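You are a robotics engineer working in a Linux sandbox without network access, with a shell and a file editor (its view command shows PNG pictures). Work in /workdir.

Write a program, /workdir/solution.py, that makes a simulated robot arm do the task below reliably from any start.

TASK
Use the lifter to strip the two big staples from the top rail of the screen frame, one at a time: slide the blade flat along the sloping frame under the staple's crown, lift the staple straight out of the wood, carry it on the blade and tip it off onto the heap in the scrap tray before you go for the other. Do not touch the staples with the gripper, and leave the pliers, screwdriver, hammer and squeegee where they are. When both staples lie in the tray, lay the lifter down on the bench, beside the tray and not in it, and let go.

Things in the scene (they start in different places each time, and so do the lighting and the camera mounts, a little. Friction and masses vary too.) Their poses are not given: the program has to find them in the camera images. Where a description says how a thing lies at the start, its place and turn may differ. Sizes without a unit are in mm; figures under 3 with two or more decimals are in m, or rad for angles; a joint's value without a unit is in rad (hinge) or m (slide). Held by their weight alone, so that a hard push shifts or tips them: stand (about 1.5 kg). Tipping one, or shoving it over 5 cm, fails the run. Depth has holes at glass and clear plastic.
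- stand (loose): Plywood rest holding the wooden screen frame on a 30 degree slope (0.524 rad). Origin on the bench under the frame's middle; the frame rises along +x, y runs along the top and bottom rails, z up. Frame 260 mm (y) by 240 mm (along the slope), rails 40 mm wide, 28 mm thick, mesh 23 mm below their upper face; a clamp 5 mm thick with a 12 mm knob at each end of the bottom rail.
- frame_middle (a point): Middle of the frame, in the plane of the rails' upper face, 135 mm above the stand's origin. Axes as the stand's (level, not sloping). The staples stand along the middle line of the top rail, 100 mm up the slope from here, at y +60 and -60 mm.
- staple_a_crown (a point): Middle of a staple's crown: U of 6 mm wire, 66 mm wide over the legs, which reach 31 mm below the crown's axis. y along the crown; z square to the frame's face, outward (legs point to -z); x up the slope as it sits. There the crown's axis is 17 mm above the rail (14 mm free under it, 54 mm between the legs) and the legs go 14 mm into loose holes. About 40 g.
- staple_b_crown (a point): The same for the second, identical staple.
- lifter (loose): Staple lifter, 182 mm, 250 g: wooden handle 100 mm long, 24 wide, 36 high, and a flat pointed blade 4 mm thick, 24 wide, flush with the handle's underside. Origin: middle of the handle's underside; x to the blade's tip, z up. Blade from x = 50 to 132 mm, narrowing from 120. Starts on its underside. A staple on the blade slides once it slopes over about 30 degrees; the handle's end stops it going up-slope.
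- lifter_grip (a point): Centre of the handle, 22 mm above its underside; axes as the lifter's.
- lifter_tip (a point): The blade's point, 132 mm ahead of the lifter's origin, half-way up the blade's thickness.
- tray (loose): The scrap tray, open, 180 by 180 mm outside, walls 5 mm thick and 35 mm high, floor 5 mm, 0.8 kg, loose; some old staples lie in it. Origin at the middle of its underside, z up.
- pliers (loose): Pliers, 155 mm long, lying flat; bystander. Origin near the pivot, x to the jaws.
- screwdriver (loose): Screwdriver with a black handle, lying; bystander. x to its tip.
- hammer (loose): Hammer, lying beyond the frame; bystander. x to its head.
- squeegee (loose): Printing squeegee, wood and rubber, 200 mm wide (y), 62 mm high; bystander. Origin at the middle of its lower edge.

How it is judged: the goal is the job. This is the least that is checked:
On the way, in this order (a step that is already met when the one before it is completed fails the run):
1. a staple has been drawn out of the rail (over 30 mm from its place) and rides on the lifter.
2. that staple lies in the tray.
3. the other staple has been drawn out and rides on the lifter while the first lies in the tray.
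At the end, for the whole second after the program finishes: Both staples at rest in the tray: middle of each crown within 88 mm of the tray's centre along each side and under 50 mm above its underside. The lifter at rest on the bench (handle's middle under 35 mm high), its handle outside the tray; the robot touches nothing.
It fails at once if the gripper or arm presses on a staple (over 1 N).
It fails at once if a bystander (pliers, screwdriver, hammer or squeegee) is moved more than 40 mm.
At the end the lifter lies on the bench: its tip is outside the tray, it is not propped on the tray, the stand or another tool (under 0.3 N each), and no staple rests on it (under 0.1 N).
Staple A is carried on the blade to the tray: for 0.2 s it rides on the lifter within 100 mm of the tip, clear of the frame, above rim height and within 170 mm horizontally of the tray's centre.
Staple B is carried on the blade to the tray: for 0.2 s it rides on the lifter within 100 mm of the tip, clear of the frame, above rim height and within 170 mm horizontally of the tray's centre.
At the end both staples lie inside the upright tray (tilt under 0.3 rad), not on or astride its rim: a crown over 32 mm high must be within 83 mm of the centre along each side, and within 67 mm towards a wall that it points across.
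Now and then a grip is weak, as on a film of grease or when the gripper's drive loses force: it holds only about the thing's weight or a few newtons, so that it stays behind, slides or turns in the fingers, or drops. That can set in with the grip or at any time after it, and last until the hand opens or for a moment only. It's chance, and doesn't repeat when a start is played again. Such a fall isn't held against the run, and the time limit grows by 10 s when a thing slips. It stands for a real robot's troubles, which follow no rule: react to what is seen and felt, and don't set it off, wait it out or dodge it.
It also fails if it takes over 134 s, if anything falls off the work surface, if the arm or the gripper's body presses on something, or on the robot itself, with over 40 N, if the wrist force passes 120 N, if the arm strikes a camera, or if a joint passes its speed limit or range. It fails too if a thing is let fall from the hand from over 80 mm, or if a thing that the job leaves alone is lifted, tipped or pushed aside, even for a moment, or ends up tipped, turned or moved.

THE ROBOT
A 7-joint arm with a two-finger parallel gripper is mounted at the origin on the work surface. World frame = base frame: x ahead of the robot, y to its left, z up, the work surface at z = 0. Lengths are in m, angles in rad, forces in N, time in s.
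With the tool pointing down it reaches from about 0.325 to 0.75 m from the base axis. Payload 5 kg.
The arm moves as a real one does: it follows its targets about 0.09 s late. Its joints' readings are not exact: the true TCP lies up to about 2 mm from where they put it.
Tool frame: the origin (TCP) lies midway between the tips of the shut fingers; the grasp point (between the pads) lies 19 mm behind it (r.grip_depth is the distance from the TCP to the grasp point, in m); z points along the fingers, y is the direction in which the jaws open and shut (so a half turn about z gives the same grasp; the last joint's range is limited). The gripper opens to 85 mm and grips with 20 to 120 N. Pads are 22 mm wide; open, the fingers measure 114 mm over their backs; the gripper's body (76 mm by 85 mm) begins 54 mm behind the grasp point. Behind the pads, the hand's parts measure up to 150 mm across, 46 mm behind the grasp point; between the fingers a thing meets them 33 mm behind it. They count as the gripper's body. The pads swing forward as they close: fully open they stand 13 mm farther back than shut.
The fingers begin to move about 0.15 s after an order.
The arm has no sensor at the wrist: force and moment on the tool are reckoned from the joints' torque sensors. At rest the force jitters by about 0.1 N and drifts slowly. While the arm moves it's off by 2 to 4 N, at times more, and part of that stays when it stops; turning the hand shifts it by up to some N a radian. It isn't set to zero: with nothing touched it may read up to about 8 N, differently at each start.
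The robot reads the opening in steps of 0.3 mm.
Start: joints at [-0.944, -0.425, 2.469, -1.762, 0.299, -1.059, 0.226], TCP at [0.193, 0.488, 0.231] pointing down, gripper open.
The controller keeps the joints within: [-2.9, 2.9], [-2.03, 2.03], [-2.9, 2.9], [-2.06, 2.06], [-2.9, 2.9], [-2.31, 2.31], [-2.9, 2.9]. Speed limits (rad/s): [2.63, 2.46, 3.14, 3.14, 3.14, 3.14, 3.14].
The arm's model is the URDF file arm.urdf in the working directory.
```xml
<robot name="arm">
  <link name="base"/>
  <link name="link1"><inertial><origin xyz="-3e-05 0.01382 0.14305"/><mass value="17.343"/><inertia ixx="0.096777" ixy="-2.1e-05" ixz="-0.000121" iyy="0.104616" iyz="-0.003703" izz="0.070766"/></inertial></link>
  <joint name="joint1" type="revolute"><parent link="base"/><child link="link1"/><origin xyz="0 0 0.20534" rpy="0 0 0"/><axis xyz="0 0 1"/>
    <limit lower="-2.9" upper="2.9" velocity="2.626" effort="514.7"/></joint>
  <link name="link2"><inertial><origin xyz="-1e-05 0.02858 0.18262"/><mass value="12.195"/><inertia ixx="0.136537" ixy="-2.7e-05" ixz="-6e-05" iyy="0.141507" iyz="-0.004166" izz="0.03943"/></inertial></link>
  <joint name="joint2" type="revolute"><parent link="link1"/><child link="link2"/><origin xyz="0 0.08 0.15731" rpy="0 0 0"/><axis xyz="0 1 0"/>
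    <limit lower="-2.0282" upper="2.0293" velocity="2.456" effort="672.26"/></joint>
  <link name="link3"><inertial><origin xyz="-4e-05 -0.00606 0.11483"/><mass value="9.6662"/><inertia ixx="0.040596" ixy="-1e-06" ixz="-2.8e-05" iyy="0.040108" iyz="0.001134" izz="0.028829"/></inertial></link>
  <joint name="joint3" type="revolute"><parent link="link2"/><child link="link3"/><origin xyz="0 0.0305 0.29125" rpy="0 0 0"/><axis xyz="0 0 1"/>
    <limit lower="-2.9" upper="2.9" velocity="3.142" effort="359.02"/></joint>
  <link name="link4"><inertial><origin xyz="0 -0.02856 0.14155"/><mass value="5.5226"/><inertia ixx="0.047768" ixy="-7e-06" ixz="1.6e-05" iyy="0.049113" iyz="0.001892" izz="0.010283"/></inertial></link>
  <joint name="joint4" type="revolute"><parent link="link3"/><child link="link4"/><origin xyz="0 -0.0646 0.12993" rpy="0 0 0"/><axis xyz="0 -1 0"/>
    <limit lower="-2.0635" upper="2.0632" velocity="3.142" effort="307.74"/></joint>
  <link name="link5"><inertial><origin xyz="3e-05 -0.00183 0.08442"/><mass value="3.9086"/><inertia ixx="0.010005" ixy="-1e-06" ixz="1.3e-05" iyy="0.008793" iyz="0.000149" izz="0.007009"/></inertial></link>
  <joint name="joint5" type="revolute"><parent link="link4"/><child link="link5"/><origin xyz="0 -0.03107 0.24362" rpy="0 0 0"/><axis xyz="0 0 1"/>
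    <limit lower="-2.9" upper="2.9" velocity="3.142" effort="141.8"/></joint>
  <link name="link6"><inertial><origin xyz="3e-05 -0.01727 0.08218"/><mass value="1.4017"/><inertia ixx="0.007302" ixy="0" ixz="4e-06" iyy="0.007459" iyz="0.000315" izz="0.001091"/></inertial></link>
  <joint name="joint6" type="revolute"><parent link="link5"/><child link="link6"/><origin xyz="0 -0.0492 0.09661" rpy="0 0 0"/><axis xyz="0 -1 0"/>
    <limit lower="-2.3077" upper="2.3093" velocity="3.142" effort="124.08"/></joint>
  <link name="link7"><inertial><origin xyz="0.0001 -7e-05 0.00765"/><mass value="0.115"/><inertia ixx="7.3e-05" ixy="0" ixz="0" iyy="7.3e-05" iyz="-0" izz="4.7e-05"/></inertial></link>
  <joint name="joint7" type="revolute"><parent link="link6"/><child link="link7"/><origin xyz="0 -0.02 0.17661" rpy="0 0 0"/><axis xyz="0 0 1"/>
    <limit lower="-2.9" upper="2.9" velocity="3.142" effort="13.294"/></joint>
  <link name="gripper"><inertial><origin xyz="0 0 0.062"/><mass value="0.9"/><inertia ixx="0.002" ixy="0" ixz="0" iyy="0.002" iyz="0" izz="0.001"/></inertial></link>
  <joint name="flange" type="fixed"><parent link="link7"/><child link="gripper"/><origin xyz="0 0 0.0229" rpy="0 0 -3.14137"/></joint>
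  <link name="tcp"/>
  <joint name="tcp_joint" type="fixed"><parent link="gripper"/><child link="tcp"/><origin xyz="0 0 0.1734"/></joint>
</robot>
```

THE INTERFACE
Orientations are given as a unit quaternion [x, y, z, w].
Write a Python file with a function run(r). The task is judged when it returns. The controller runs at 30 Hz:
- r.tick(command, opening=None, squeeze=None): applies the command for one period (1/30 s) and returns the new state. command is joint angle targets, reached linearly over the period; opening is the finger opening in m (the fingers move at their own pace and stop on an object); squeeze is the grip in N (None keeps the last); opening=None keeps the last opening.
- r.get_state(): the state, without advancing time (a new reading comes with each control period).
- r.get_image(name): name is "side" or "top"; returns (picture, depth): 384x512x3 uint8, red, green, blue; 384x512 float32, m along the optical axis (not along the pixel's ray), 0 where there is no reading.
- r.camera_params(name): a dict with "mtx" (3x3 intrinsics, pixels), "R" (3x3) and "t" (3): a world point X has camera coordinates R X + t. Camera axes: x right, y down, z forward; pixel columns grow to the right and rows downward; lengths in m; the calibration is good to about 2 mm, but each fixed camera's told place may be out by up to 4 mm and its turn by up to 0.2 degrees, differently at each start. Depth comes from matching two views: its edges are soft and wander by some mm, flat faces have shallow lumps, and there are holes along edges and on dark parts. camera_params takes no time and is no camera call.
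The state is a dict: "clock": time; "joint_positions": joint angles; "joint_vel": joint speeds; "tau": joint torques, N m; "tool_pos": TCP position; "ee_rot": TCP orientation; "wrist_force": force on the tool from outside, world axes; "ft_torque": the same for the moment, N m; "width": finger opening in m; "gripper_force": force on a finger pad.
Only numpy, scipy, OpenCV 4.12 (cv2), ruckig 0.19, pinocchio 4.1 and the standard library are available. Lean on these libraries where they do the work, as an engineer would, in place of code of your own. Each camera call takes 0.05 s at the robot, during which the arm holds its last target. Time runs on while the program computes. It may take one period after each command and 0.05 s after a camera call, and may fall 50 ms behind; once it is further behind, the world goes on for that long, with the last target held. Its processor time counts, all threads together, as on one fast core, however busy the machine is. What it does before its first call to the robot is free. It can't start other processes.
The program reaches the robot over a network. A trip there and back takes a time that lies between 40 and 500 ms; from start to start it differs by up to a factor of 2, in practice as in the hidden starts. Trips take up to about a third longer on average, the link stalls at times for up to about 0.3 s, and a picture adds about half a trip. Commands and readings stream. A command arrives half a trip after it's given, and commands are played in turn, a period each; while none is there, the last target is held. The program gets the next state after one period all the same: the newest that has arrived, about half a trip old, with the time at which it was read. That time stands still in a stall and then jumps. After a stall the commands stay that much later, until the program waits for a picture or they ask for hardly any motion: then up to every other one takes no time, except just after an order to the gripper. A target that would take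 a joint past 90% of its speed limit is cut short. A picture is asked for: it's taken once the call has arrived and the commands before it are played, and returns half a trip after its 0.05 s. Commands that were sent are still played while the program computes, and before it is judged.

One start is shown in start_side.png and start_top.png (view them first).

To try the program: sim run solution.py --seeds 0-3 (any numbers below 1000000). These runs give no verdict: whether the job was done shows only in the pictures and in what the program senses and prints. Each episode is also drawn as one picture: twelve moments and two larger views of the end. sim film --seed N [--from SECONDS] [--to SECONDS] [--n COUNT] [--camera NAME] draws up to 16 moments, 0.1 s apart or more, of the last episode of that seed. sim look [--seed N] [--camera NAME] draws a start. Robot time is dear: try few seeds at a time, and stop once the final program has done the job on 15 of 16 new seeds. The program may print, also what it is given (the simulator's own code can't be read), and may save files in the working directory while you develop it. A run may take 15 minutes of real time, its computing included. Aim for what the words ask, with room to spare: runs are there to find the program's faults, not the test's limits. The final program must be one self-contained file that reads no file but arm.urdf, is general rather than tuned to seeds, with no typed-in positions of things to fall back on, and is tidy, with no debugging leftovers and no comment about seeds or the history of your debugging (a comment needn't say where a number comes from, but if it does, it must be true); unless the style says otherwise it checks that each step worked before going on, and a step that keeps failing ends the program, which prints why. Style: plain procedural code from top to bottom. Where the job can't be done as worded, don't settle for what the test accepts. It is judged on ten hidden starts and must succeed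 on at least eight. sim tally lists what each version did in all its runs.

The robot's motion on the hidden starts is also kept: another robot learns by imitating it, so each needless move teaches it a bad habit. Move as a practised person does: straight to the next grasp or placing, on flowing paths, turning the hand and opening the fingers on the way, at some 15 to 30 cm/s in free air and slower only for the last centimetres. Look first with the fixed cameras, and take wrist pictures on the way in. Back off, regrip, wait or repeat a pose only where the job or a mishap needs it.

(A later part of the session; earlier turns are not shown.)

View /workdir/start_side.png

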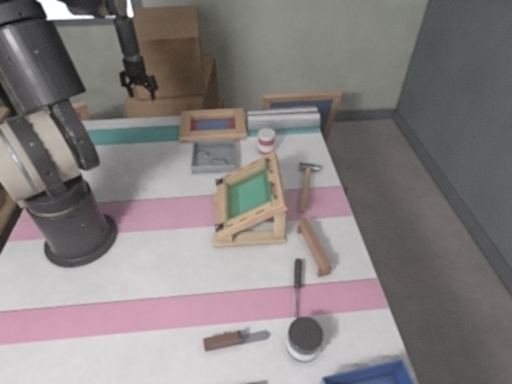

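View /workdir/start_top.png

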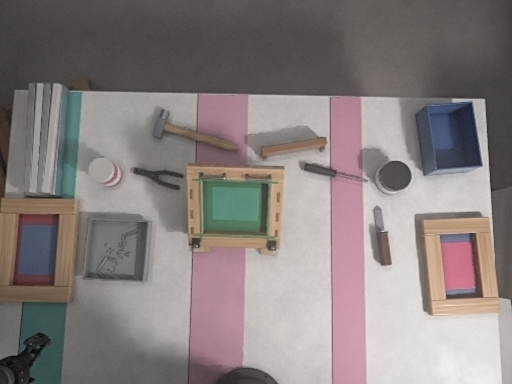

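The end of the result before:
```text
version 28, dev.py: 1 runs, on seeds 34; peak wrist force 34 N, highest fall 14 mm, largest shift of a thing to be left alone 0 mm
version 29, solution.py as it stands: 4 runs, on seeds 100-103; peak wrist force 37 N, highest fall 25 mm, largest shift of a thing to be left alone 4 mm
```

```bash
cd /workdir && for s in 100 101 102 103; do sim look --seed $s --camera top; done; sim film --help
```

```text
picture: /workdir/pics/look_1.png
picture: /workdir/pics/look_2.png
picture: /workdir/pics/look_3.png
picture: /workdir/pics/look_4.png
usage: sim film [-h] [--seed SEED] [--from START] [--to STOP] [--n N]
                [--camera CAMERA]

options:
  -h, --help       show this help message and exit
  --seed SEED
  --from START
  --to STOP
  --n N
  --camera CAMERA
```

```bash
cd /workdir && cat > cmp.py <<'E'
import cv2,numpy as np,sys
rows=[]
for a,b in zip(sys.argv[1::2],sys.argv[2::2]):
    s=cv2.imread(a); f=cv2.imread(b); e=f[675:,:600]
    print(s.shape,e.shape)
    s=cv2.resize(s,(600,450),interpolation=cv2.INTER_AREA)
    d=np.clip(128+2*(e.astype(int)-s.astype(int)),0,255).astype(np.uint8)
    rows.append(np.hstack([cv2.resize(x[90:370,90:500],None,fx=1.4,fy=1.4) for x in (s,e,d)]))
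cv2.imwrite('d/a.png',np.vstack(rows))
E
python3 cmp.py pics/look_1.png pics/film_121_100.png pics/look_2.png pics/film_121_101.png pics/look_3.png pics/film_121_102.png pics/look_4.png pics/film_121_103.png
```

View /workdir/d/a.png

```text
(384, 512, 3) (450, 600, 3)
(384, 512, 3) (450, 600, 3)
(384, 512, 3) (450, 600, 3)
(384, 512, 3) (450, 600, 3)
```

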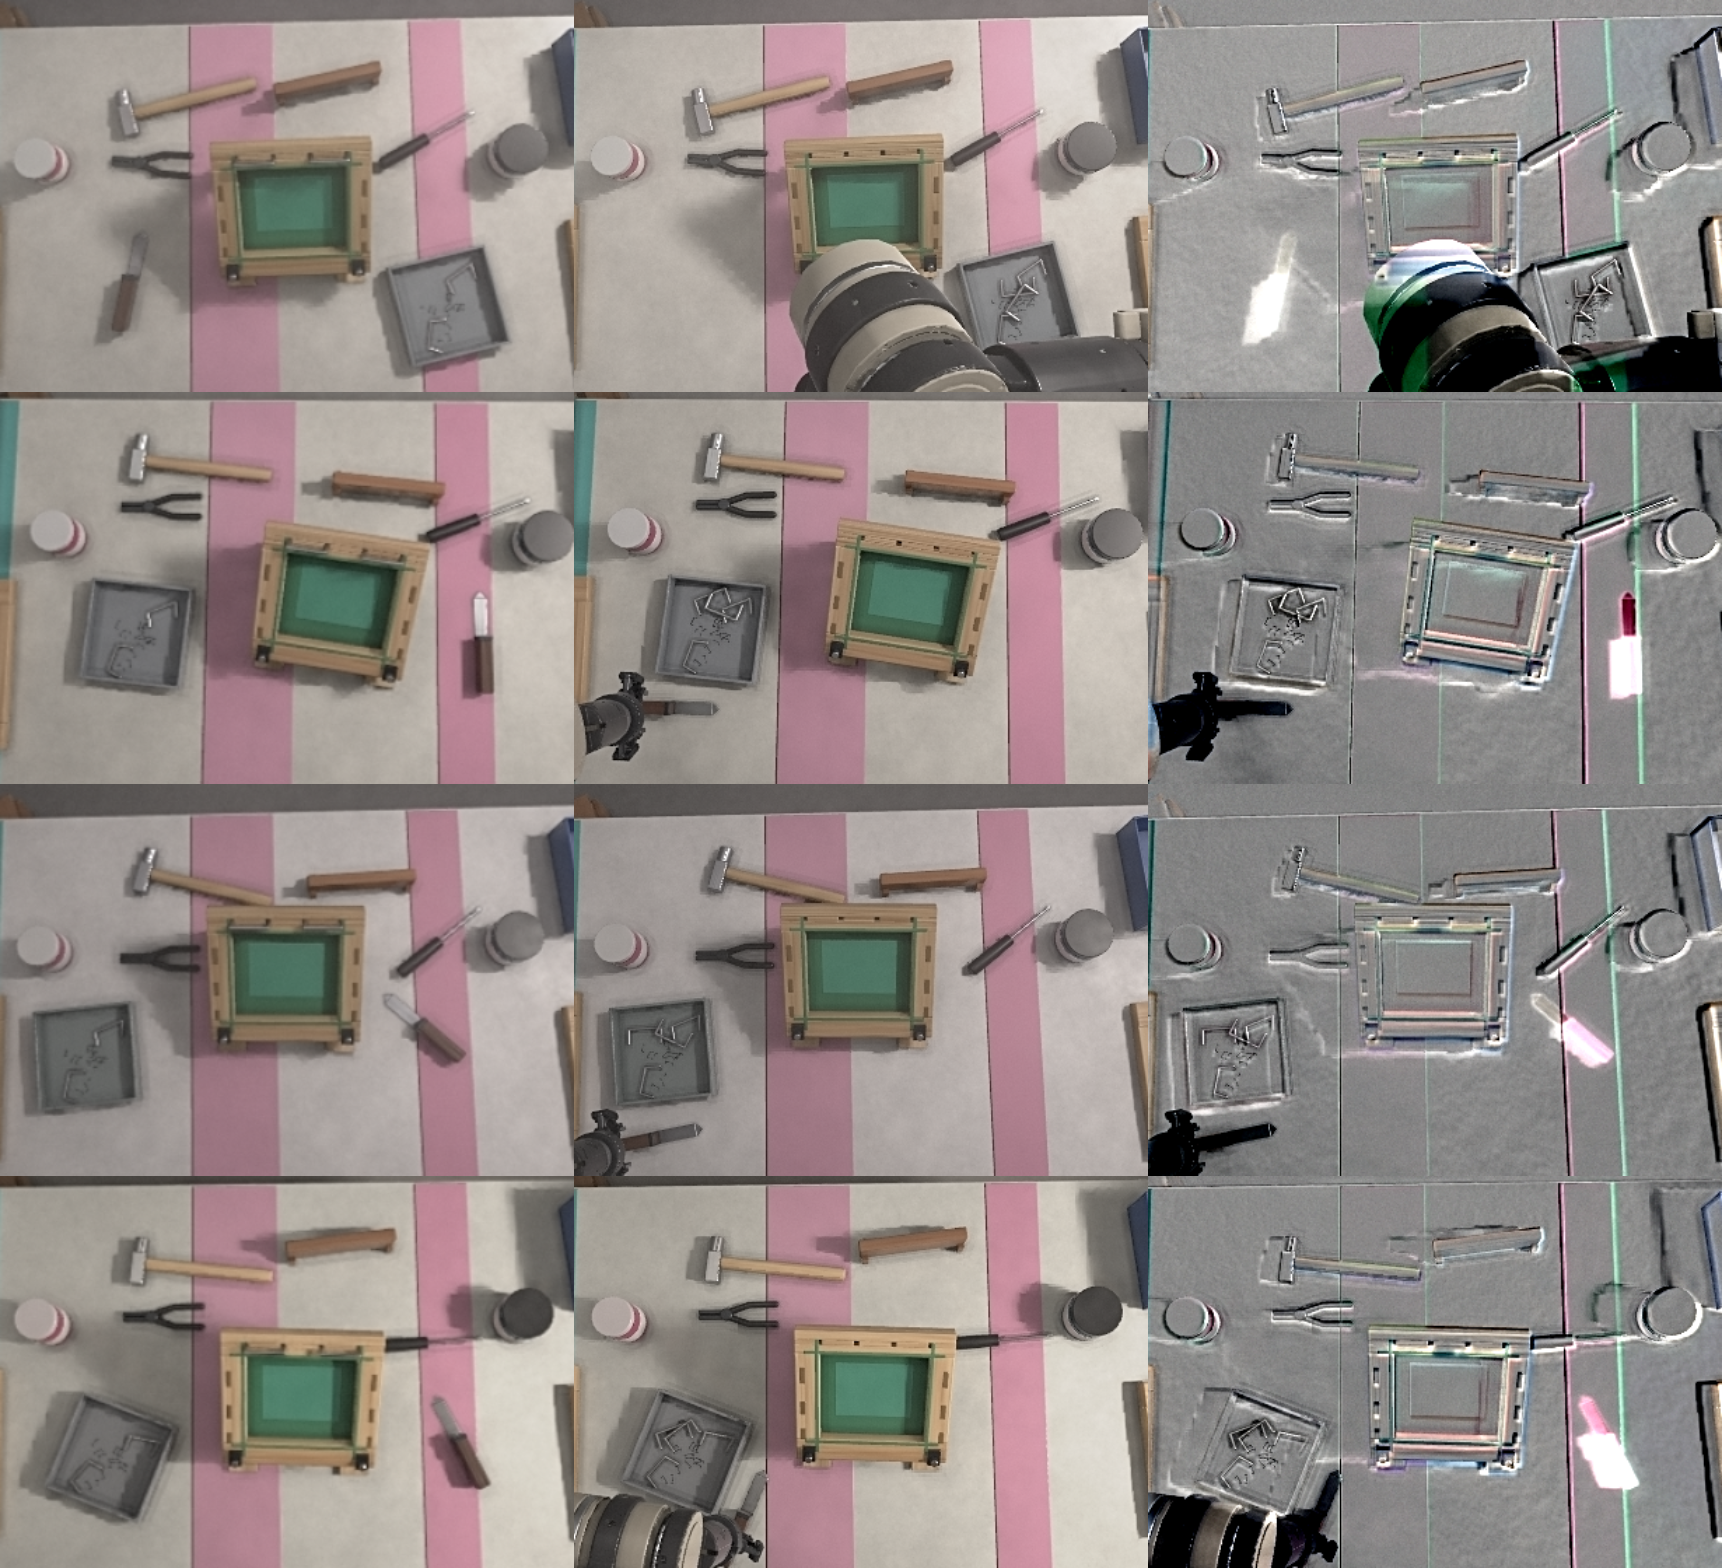

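```bash
cd /workdir && for s in 100 101 102 103; do sim film --seed $s --from 0.1 --to 17 --n 2 --camera top; done; python3 -c "
import cv2,glob,os
for f in sorted(glob.glob('pics/*'),key=os.path.getmtime)[-4:]: print(f,cv2.imread(f).shape)"
```

```text
picture: /workdir/pics/part_5_100.png
picture: /workdir/pics/part_6_101.png
picture: /workdir/pics/part_7_102.png
picture: /workdir/pics/part_8_103.png
pics/part_5_100.png (450, 1200, 3)
pics/part_6_101.png (450, 1200, 3)
pics/part_7_102.png (450, 1200, 3)
pics/part_8_103.png (450, 1200, 3)
```

```bash
cd /workdir && python3 -c "
import cv2,numpy as np
rows=[]
for f in ['5_100','6_101','7_102','8_103']:
    im=cv2.imread(f'pics/part_{f}.png'); s,e=im[:,:600],im[:,600:]
    d=np.clip(128+3*(e.astype(int)-s.astype(int)),0,255).astype(np.uint8)
    rows.append(np.hstack([cv2.resize(x[90:370,90:500],None,fx=1.4,fy=1.4) for x in (e,d)]))
cv2.imwrite('d/a.png',np.vstack(rows))"
```

View /workdir/d/a.png

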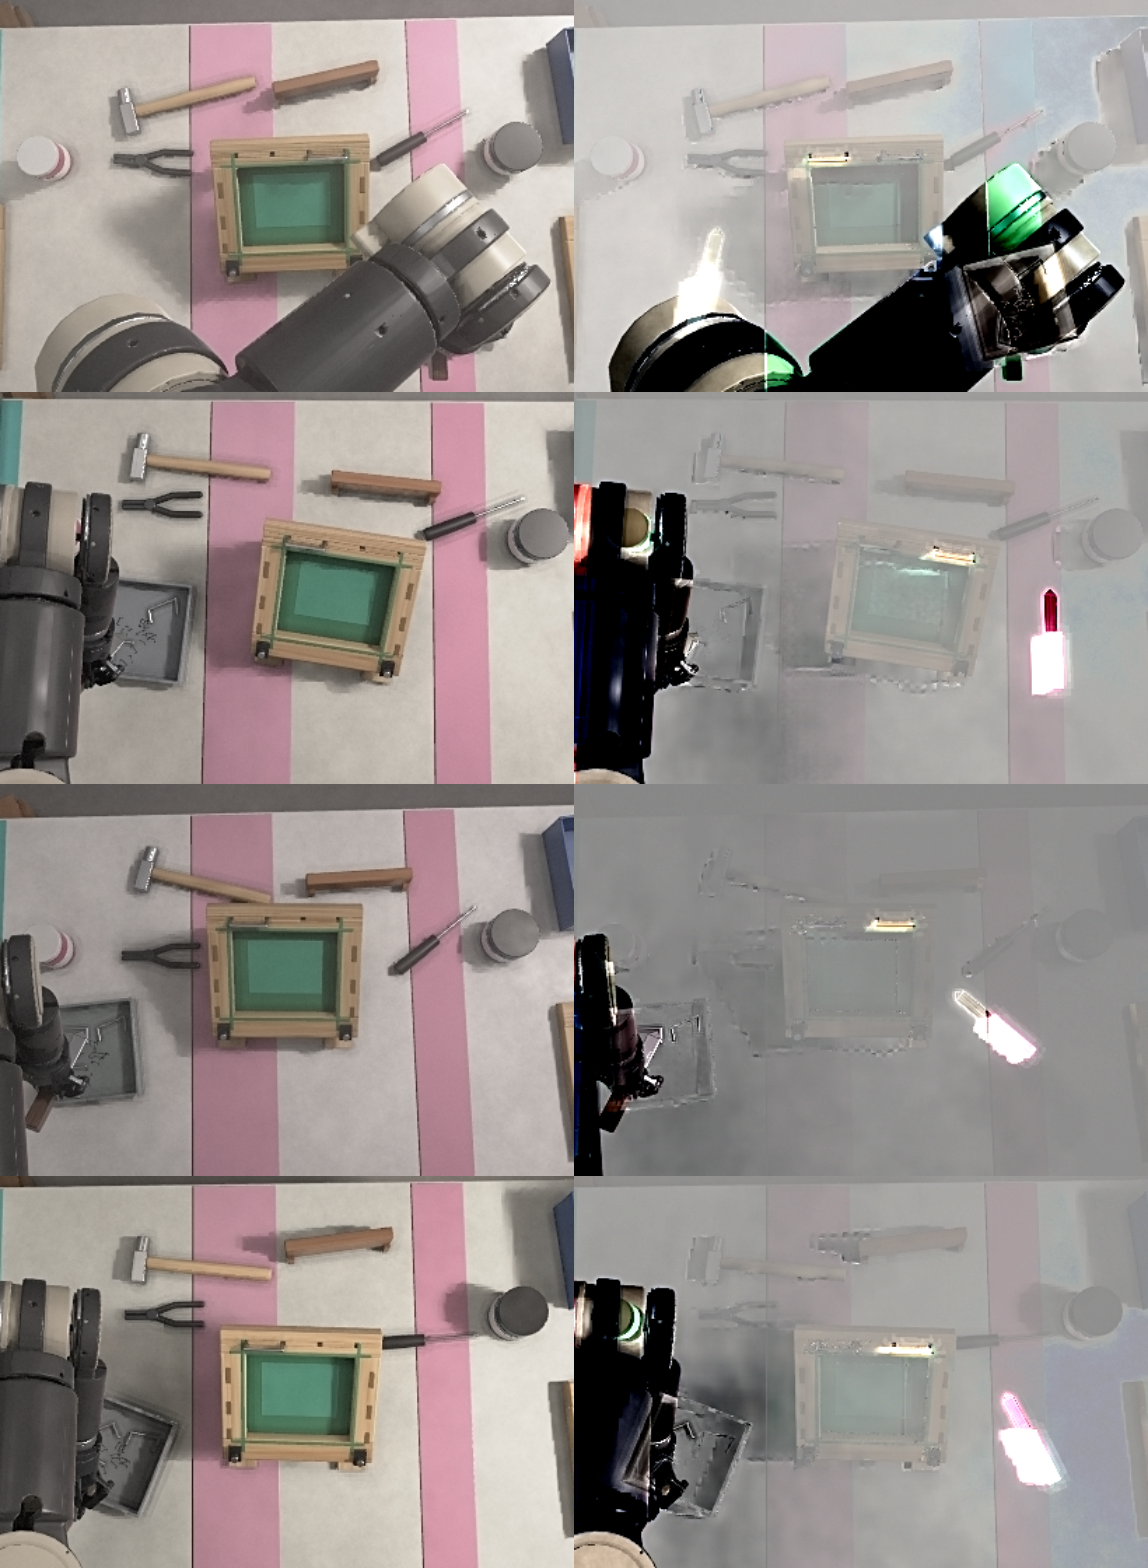

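```bash
cd /workdir && sim film --seed 100 --from 0.1 --to 31.4 --n 2 --camera top; sim film --seed 101 --from 0.1 --to 34.6 --n 2 --camera top; sim film --seed 102 --from 0.1 --to 31.4 --n 2 --camera top; sim film --seed 103 --from 0.1 --to 33.5 --n 2 --camera top; python3 -c "
import cv2,numpy as np
rows=[]
for f in ['9_100','10_101','11_102','12_103']:
    im=cv2.imread(f'pics/part_{f}.png').astype(float); s,e=im[:,:600],im[:,600:]
    e=e*np.median(s[100:250,150:450])/np.median(e[100:250,150:450])
    d=np.clip(128+3*(e-s),0,255).astype(np.uint8)
    rows.append(cv2.resize(d[110:350,90:500],None,fx=2.2,fy=2.2))
cv2.imwrite('d/a.png',np.vstack([np.hstack(rows[:2]),np.hstack(rows[2:])]))"
```

View /workdir/d/a.png

```text
picture: /workdir/pics/part_9_100.png
picture: /workdir/pics/part_10_101.png
picture: /workdir/pics/part_11_102.png
picture: /workdir/pics/part_12_103.png
```

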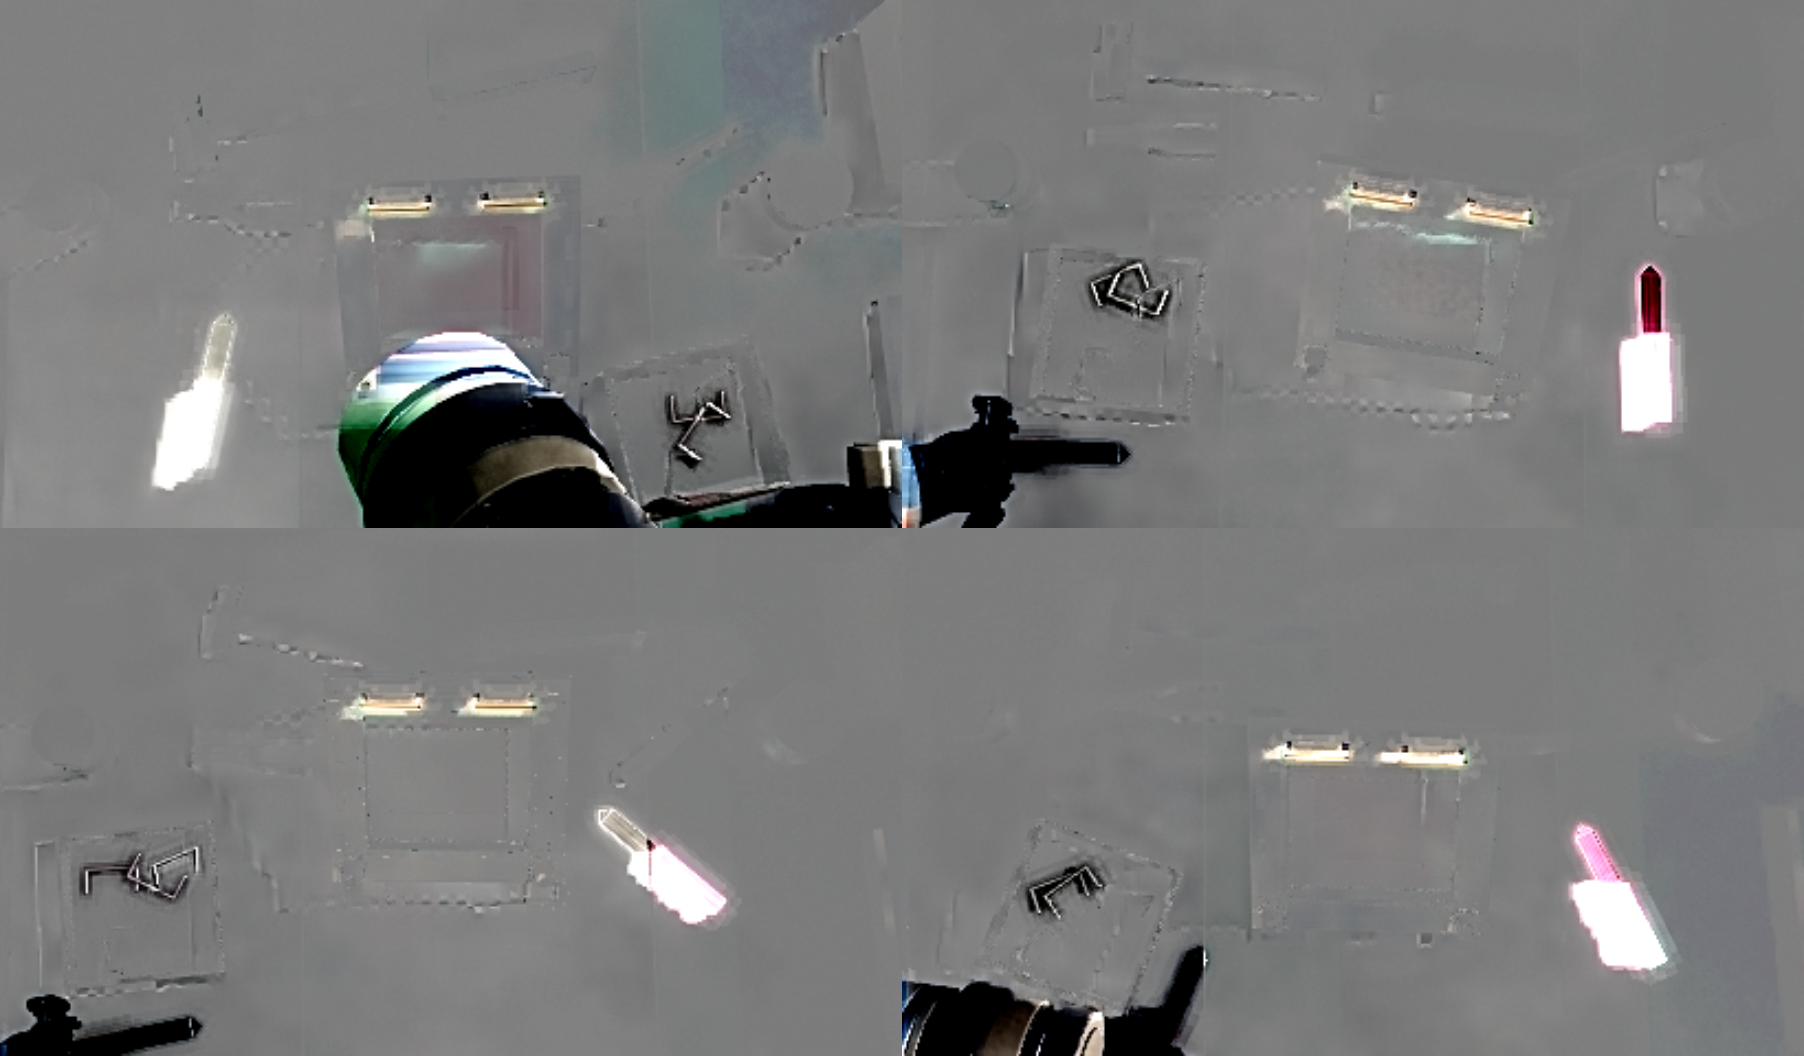

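```bash
cd /workdir && python3 -c "
import cv2,numpy as np
rows=[]
for f,(x,y) in [('9_100',(355,255)),('10_101',(140,212)),('11_102',(105,232)),('12_103',(120,235))]:
    im=cv2.imread(f'pics/part_{f}.png'); s,e=im[:,:600],im[:,600:]
    rows.append(np.vstack([cv2.resize(a[y:y+100,x:x+100],None,fx=4.5,fy=4.5,interpolation=cv2.INTER_CUBIC) for a in (s,e)]))
cv2.imwrite('d/a.png',np.hstack(rows))"
```

View /workdir/d/a.png

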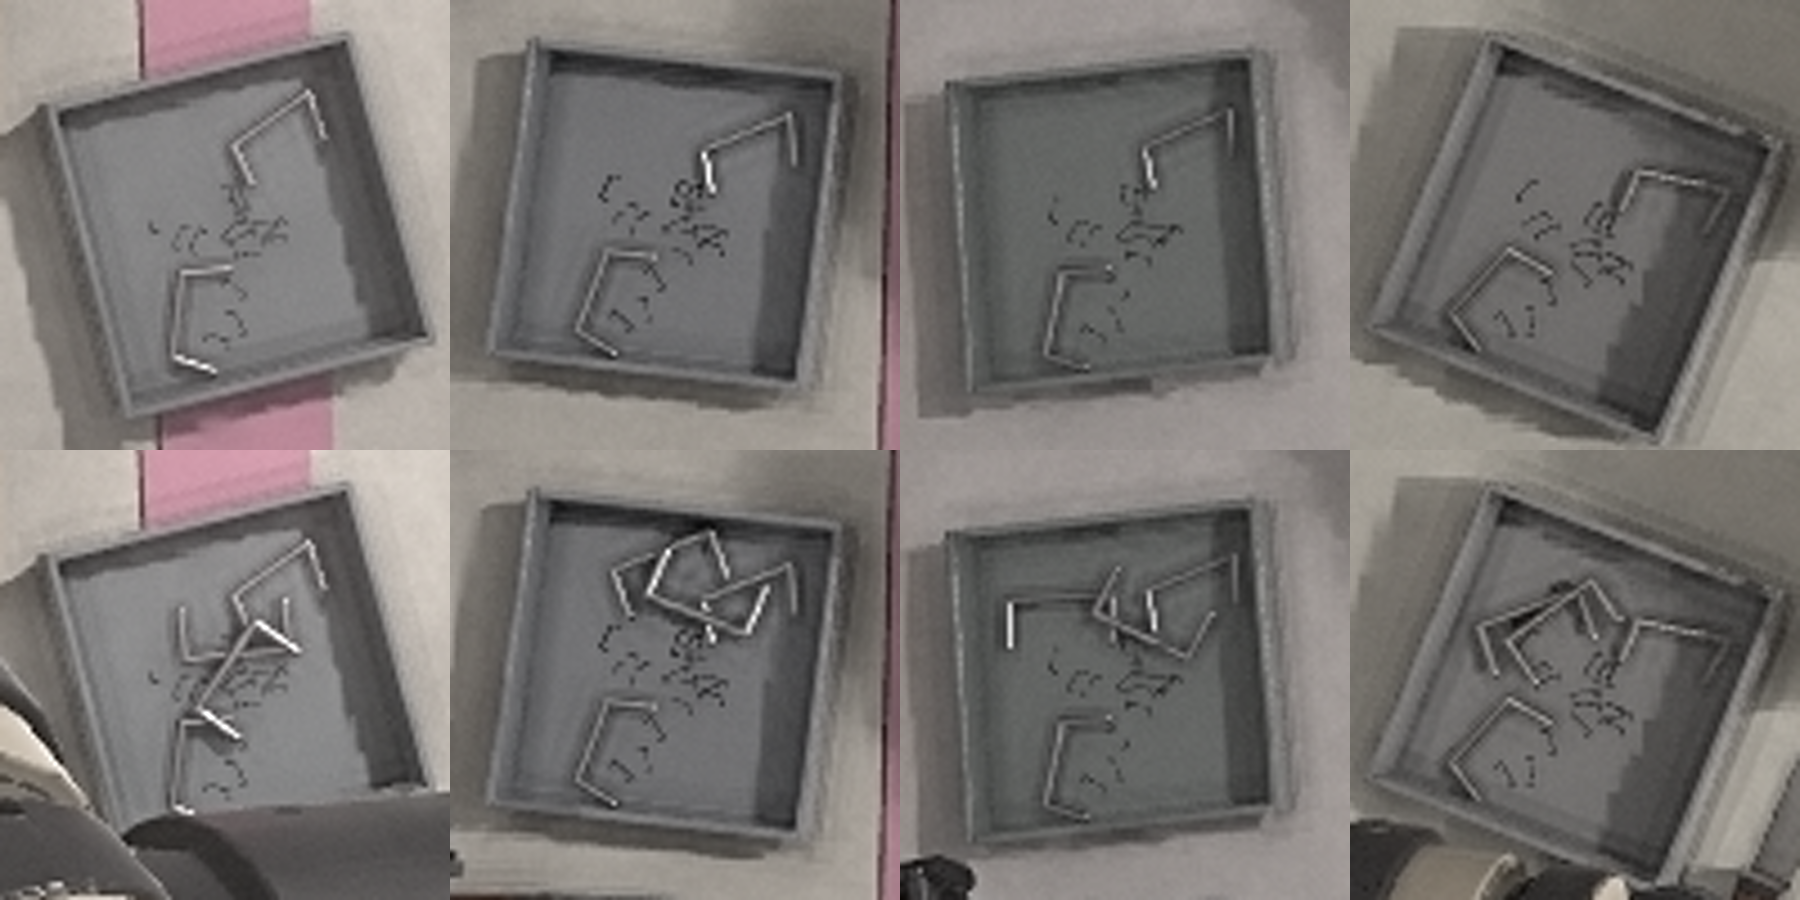

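```bash
cd /workdir && cat o3.py; ls d | head -30
```

```text
# offline kinematic dry run over random layouts: reach, clearances, speeds
from o1 import *
import sys
from v import G
rng=np.random.default_rng(int(sys.argv[1]))
LP=np.vstack([grid(np.linspace(-.05,.132,9),[-.012,.012],[0])]); ST=grid([.04,.06],[-.033,.033],[-.026])
class Sim:
    grip_depth=.0187
    def __init__(s): s.q=np.array([-0.944,-0.425,2.469,-1.762,0.299,-1.059,0.226]); s.w=.085; s.log=[]; s.tag=''
    def get_state(s): return dict(joint_positions=s.q,width=s.w,gripper_force=100.,tool_pos=tool_pose(s.q).translation,wrist_force=np.zeros(3))
    def tick(s,q,o=None,sq=None):
        s.q=q.copy(); s.log.append((q.copy(),s.tag))
        if o is not None: s.w=max(o,.0223)
        return s.get_state()
def box(f,P,lo,hi):
    L=place(f.inverse(),P); return np.linalg.norm(np.maximum(np.maximum(np.array(lo)-L,L-np.array(hi)),0),axis=-1)
def stand_d(job,P):
    st=pose(*job.frame.translation[:2],0,heading(job.frame))
    return np.minimum(box(job.frame,P,(-.12,-.13,-.03),(.12,.13,0)),np.minimum(box(st,P,(-.125,-.13,0),(.125,.13,.04)),box(job.frame,P,(.097,-.093,0),(.103,.093,.02)) if 0 else 9))
S.look=lambda job,n:None; S.blade_offset=lambda j,t,l:np.zeros(3); S.staple_on_blade=lambda*a:True; S.new_wire_in_tray=lambda*a:True; S.lifter_is_missing=lambda*a:False
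res=[]
Ps=[gp(g) for g in G]+[pickle.load(open(f,'rb'))['pics'] for f in sorted(glob.glob('d/p*.pkl'))]
import o1
for it in range(int(sys.argv[2])):
    job,L,_=start(Ps[it%len(Ps)]); rand=it>=len(Ps)
    if rand:
        sg=rng.choice([-1,1]); u=lambda a,b:rng.choice([a,b,rng.uniform(a,b)])
        job.frame=frame_pose([u(.52,.64),u(-.07,.07),u(-.25,.25)]); job.tray=pose(u(.36,.5),sg*u(.29,.4),0,u(-.4,.4)); L=pose(u(.38,.5),-sg*u(.28,.4),0,u(-.55,.55))
    job.r=r=Sim(); job.q=r.q.copy(); job.loaded=False; job.idle_force=np.zeros(3); t0=time.process_time()
    try:
        r.tag='grasp'; grasp(job,L)
        for k,y in enumerate(sorted(STAPLE_SIDES,key=lambda y:-y*L.translation[1])):
            r.tag='draw%d'%k; draw_staple(job,y,False); r.tag='tip%d'%k; tip_off(job,y,1)
        r.tag='away'
        if not rand: put_away(job,None)
    except Failure as e: print('FAIL',e,r.tag,job.frame.translation,heading(job.frame),job.tray.translation,L.translation,heading(L)); continue
    Q=np.array([q for q,_ in r.log]); tags=np.array([t for _,t in r.log]); Ls=[tool_pose(q)*job.hold.inverse() for q in Q]
    o={}
    for tag in sorted(set(tags)):
        ds,dt,da,dh=[],[],[],[]
        for i in np.where(tags==tag)[0]:
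            l=Ls[i]; loc=job.frame.actInv(l.translation)
            T=tool_pose(Q[i]); hand=place(T,np.vstack([grid([-.038,.038],[-.075,.075],[-.065,-.1]),grid([-.011,.011],[-.04,.04],[0])]))
            P=place(l,LP) if tag!='grasp' else hand
            if tag[:3]=='tip' and l.rotation[2,0]>-.5: P=np.vstack([P,place(l,ST)])
            if not(tag[:4]=='draw' and abs(abs(loc[1])-.06)<.012 and loc[2]<.07): ds.append(stand_d(job,P).min()); dh.append(stand_d(job,hand).min())
            lt=place(job.tray.inverse(),np.vstack([P,hand])); m=abs(lt[:,:2]).max(1); dt.append(np.hypot(m-.0875,np.maximum(lt[:,2]-.035,0)).min())
            J=np.array([DATA.oMi[j].translation for j in(3,4,5,6,7)]); A=np.vstack([np.linspace(a,b,5) for a,b in zip(J,J[1:])]); da.append(stand_d(job,A).min())
        o[tag]=[min(ds),min(dt),min(dh),min(da)]
    P=np.array([tool_pose(q).translation for q in Q]); v=np.linalg.norm(np.diff(P,axis=0),axis=1)*30
    res.append(o)
    if not rand and (min(min(o[t][0] for t in o)-.01,min(o[t][2] for t in o)-.015,o['away'][1])<.02 or (JOINT_RANGE-abs(Q)).min()<.1 or not hand_fits(job.before['top'],L*job.hold) or min(o[t][3] for t in o)<.14): print({str(t):np.array(o[t]).round(3).tolist() for t in o},reach_margin(L*job.hold),hand_fits(job.before['top'],L*job.hold),job.frame.translation,L.translation,heading(L),'\n',it,'T',round(len(Q)/30,1),'vmax',v.max().round(2),'margin',(JOINT_RANGE-abs(Q)).min().round(2),'tray',job.tray.translation[:2],'spot',Ls[-1].translation[:2],round(heading(Ls[-1]),2),'tipyaw',round(heading(Ls[np.where(tags=='tip1')[0][-1]]),2),'gap',tray_gap(job.tray,place(Ls[-1],LP)).min().round(3))
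    o['m']=[(JOINT_RANGE-abs(Q)).min()]
for tag in ('grasp','draw0','tip0','draw1','tip1','away','m'):
    a=np.array([o[tag] for o in res if tag in o]); print(tag,a.min(0),np.percentile(a,10,axis=0))
a.png
b.png
c.png
g1799213882073179257.pkl
g1799213900043575586.pkl
g1799213900219289626.pkl
g1799213900486143650.pkl
g1799213900708742687.pkl
g1799213905203194439.pkl
g1799213905253532866.pkl
g1799213905501977791.pkl
g1799213905713951718.pkl
g1799213909447497326.pkl
g1799213909891734189.pkl
g1799213910014094072.pkl
g1799214714327394211.pkl
g1799214714933520365.pkl
g1799215007443340350.pkl
g1799215987627255887.pkl
g1799215988379146992.pkl
g1799215988416969980.pkl
g1799215989157295075.pkl
g1799215991519385635.pkl
g1799215992645645498.pkl
g1799215992688531525.pkl
g1799215993650474238.pkl
g1799215995727811314.pkl
g1799215996485732279.pkl
g1799215997069328484.pkl
g1799215998326055719.pkl
```

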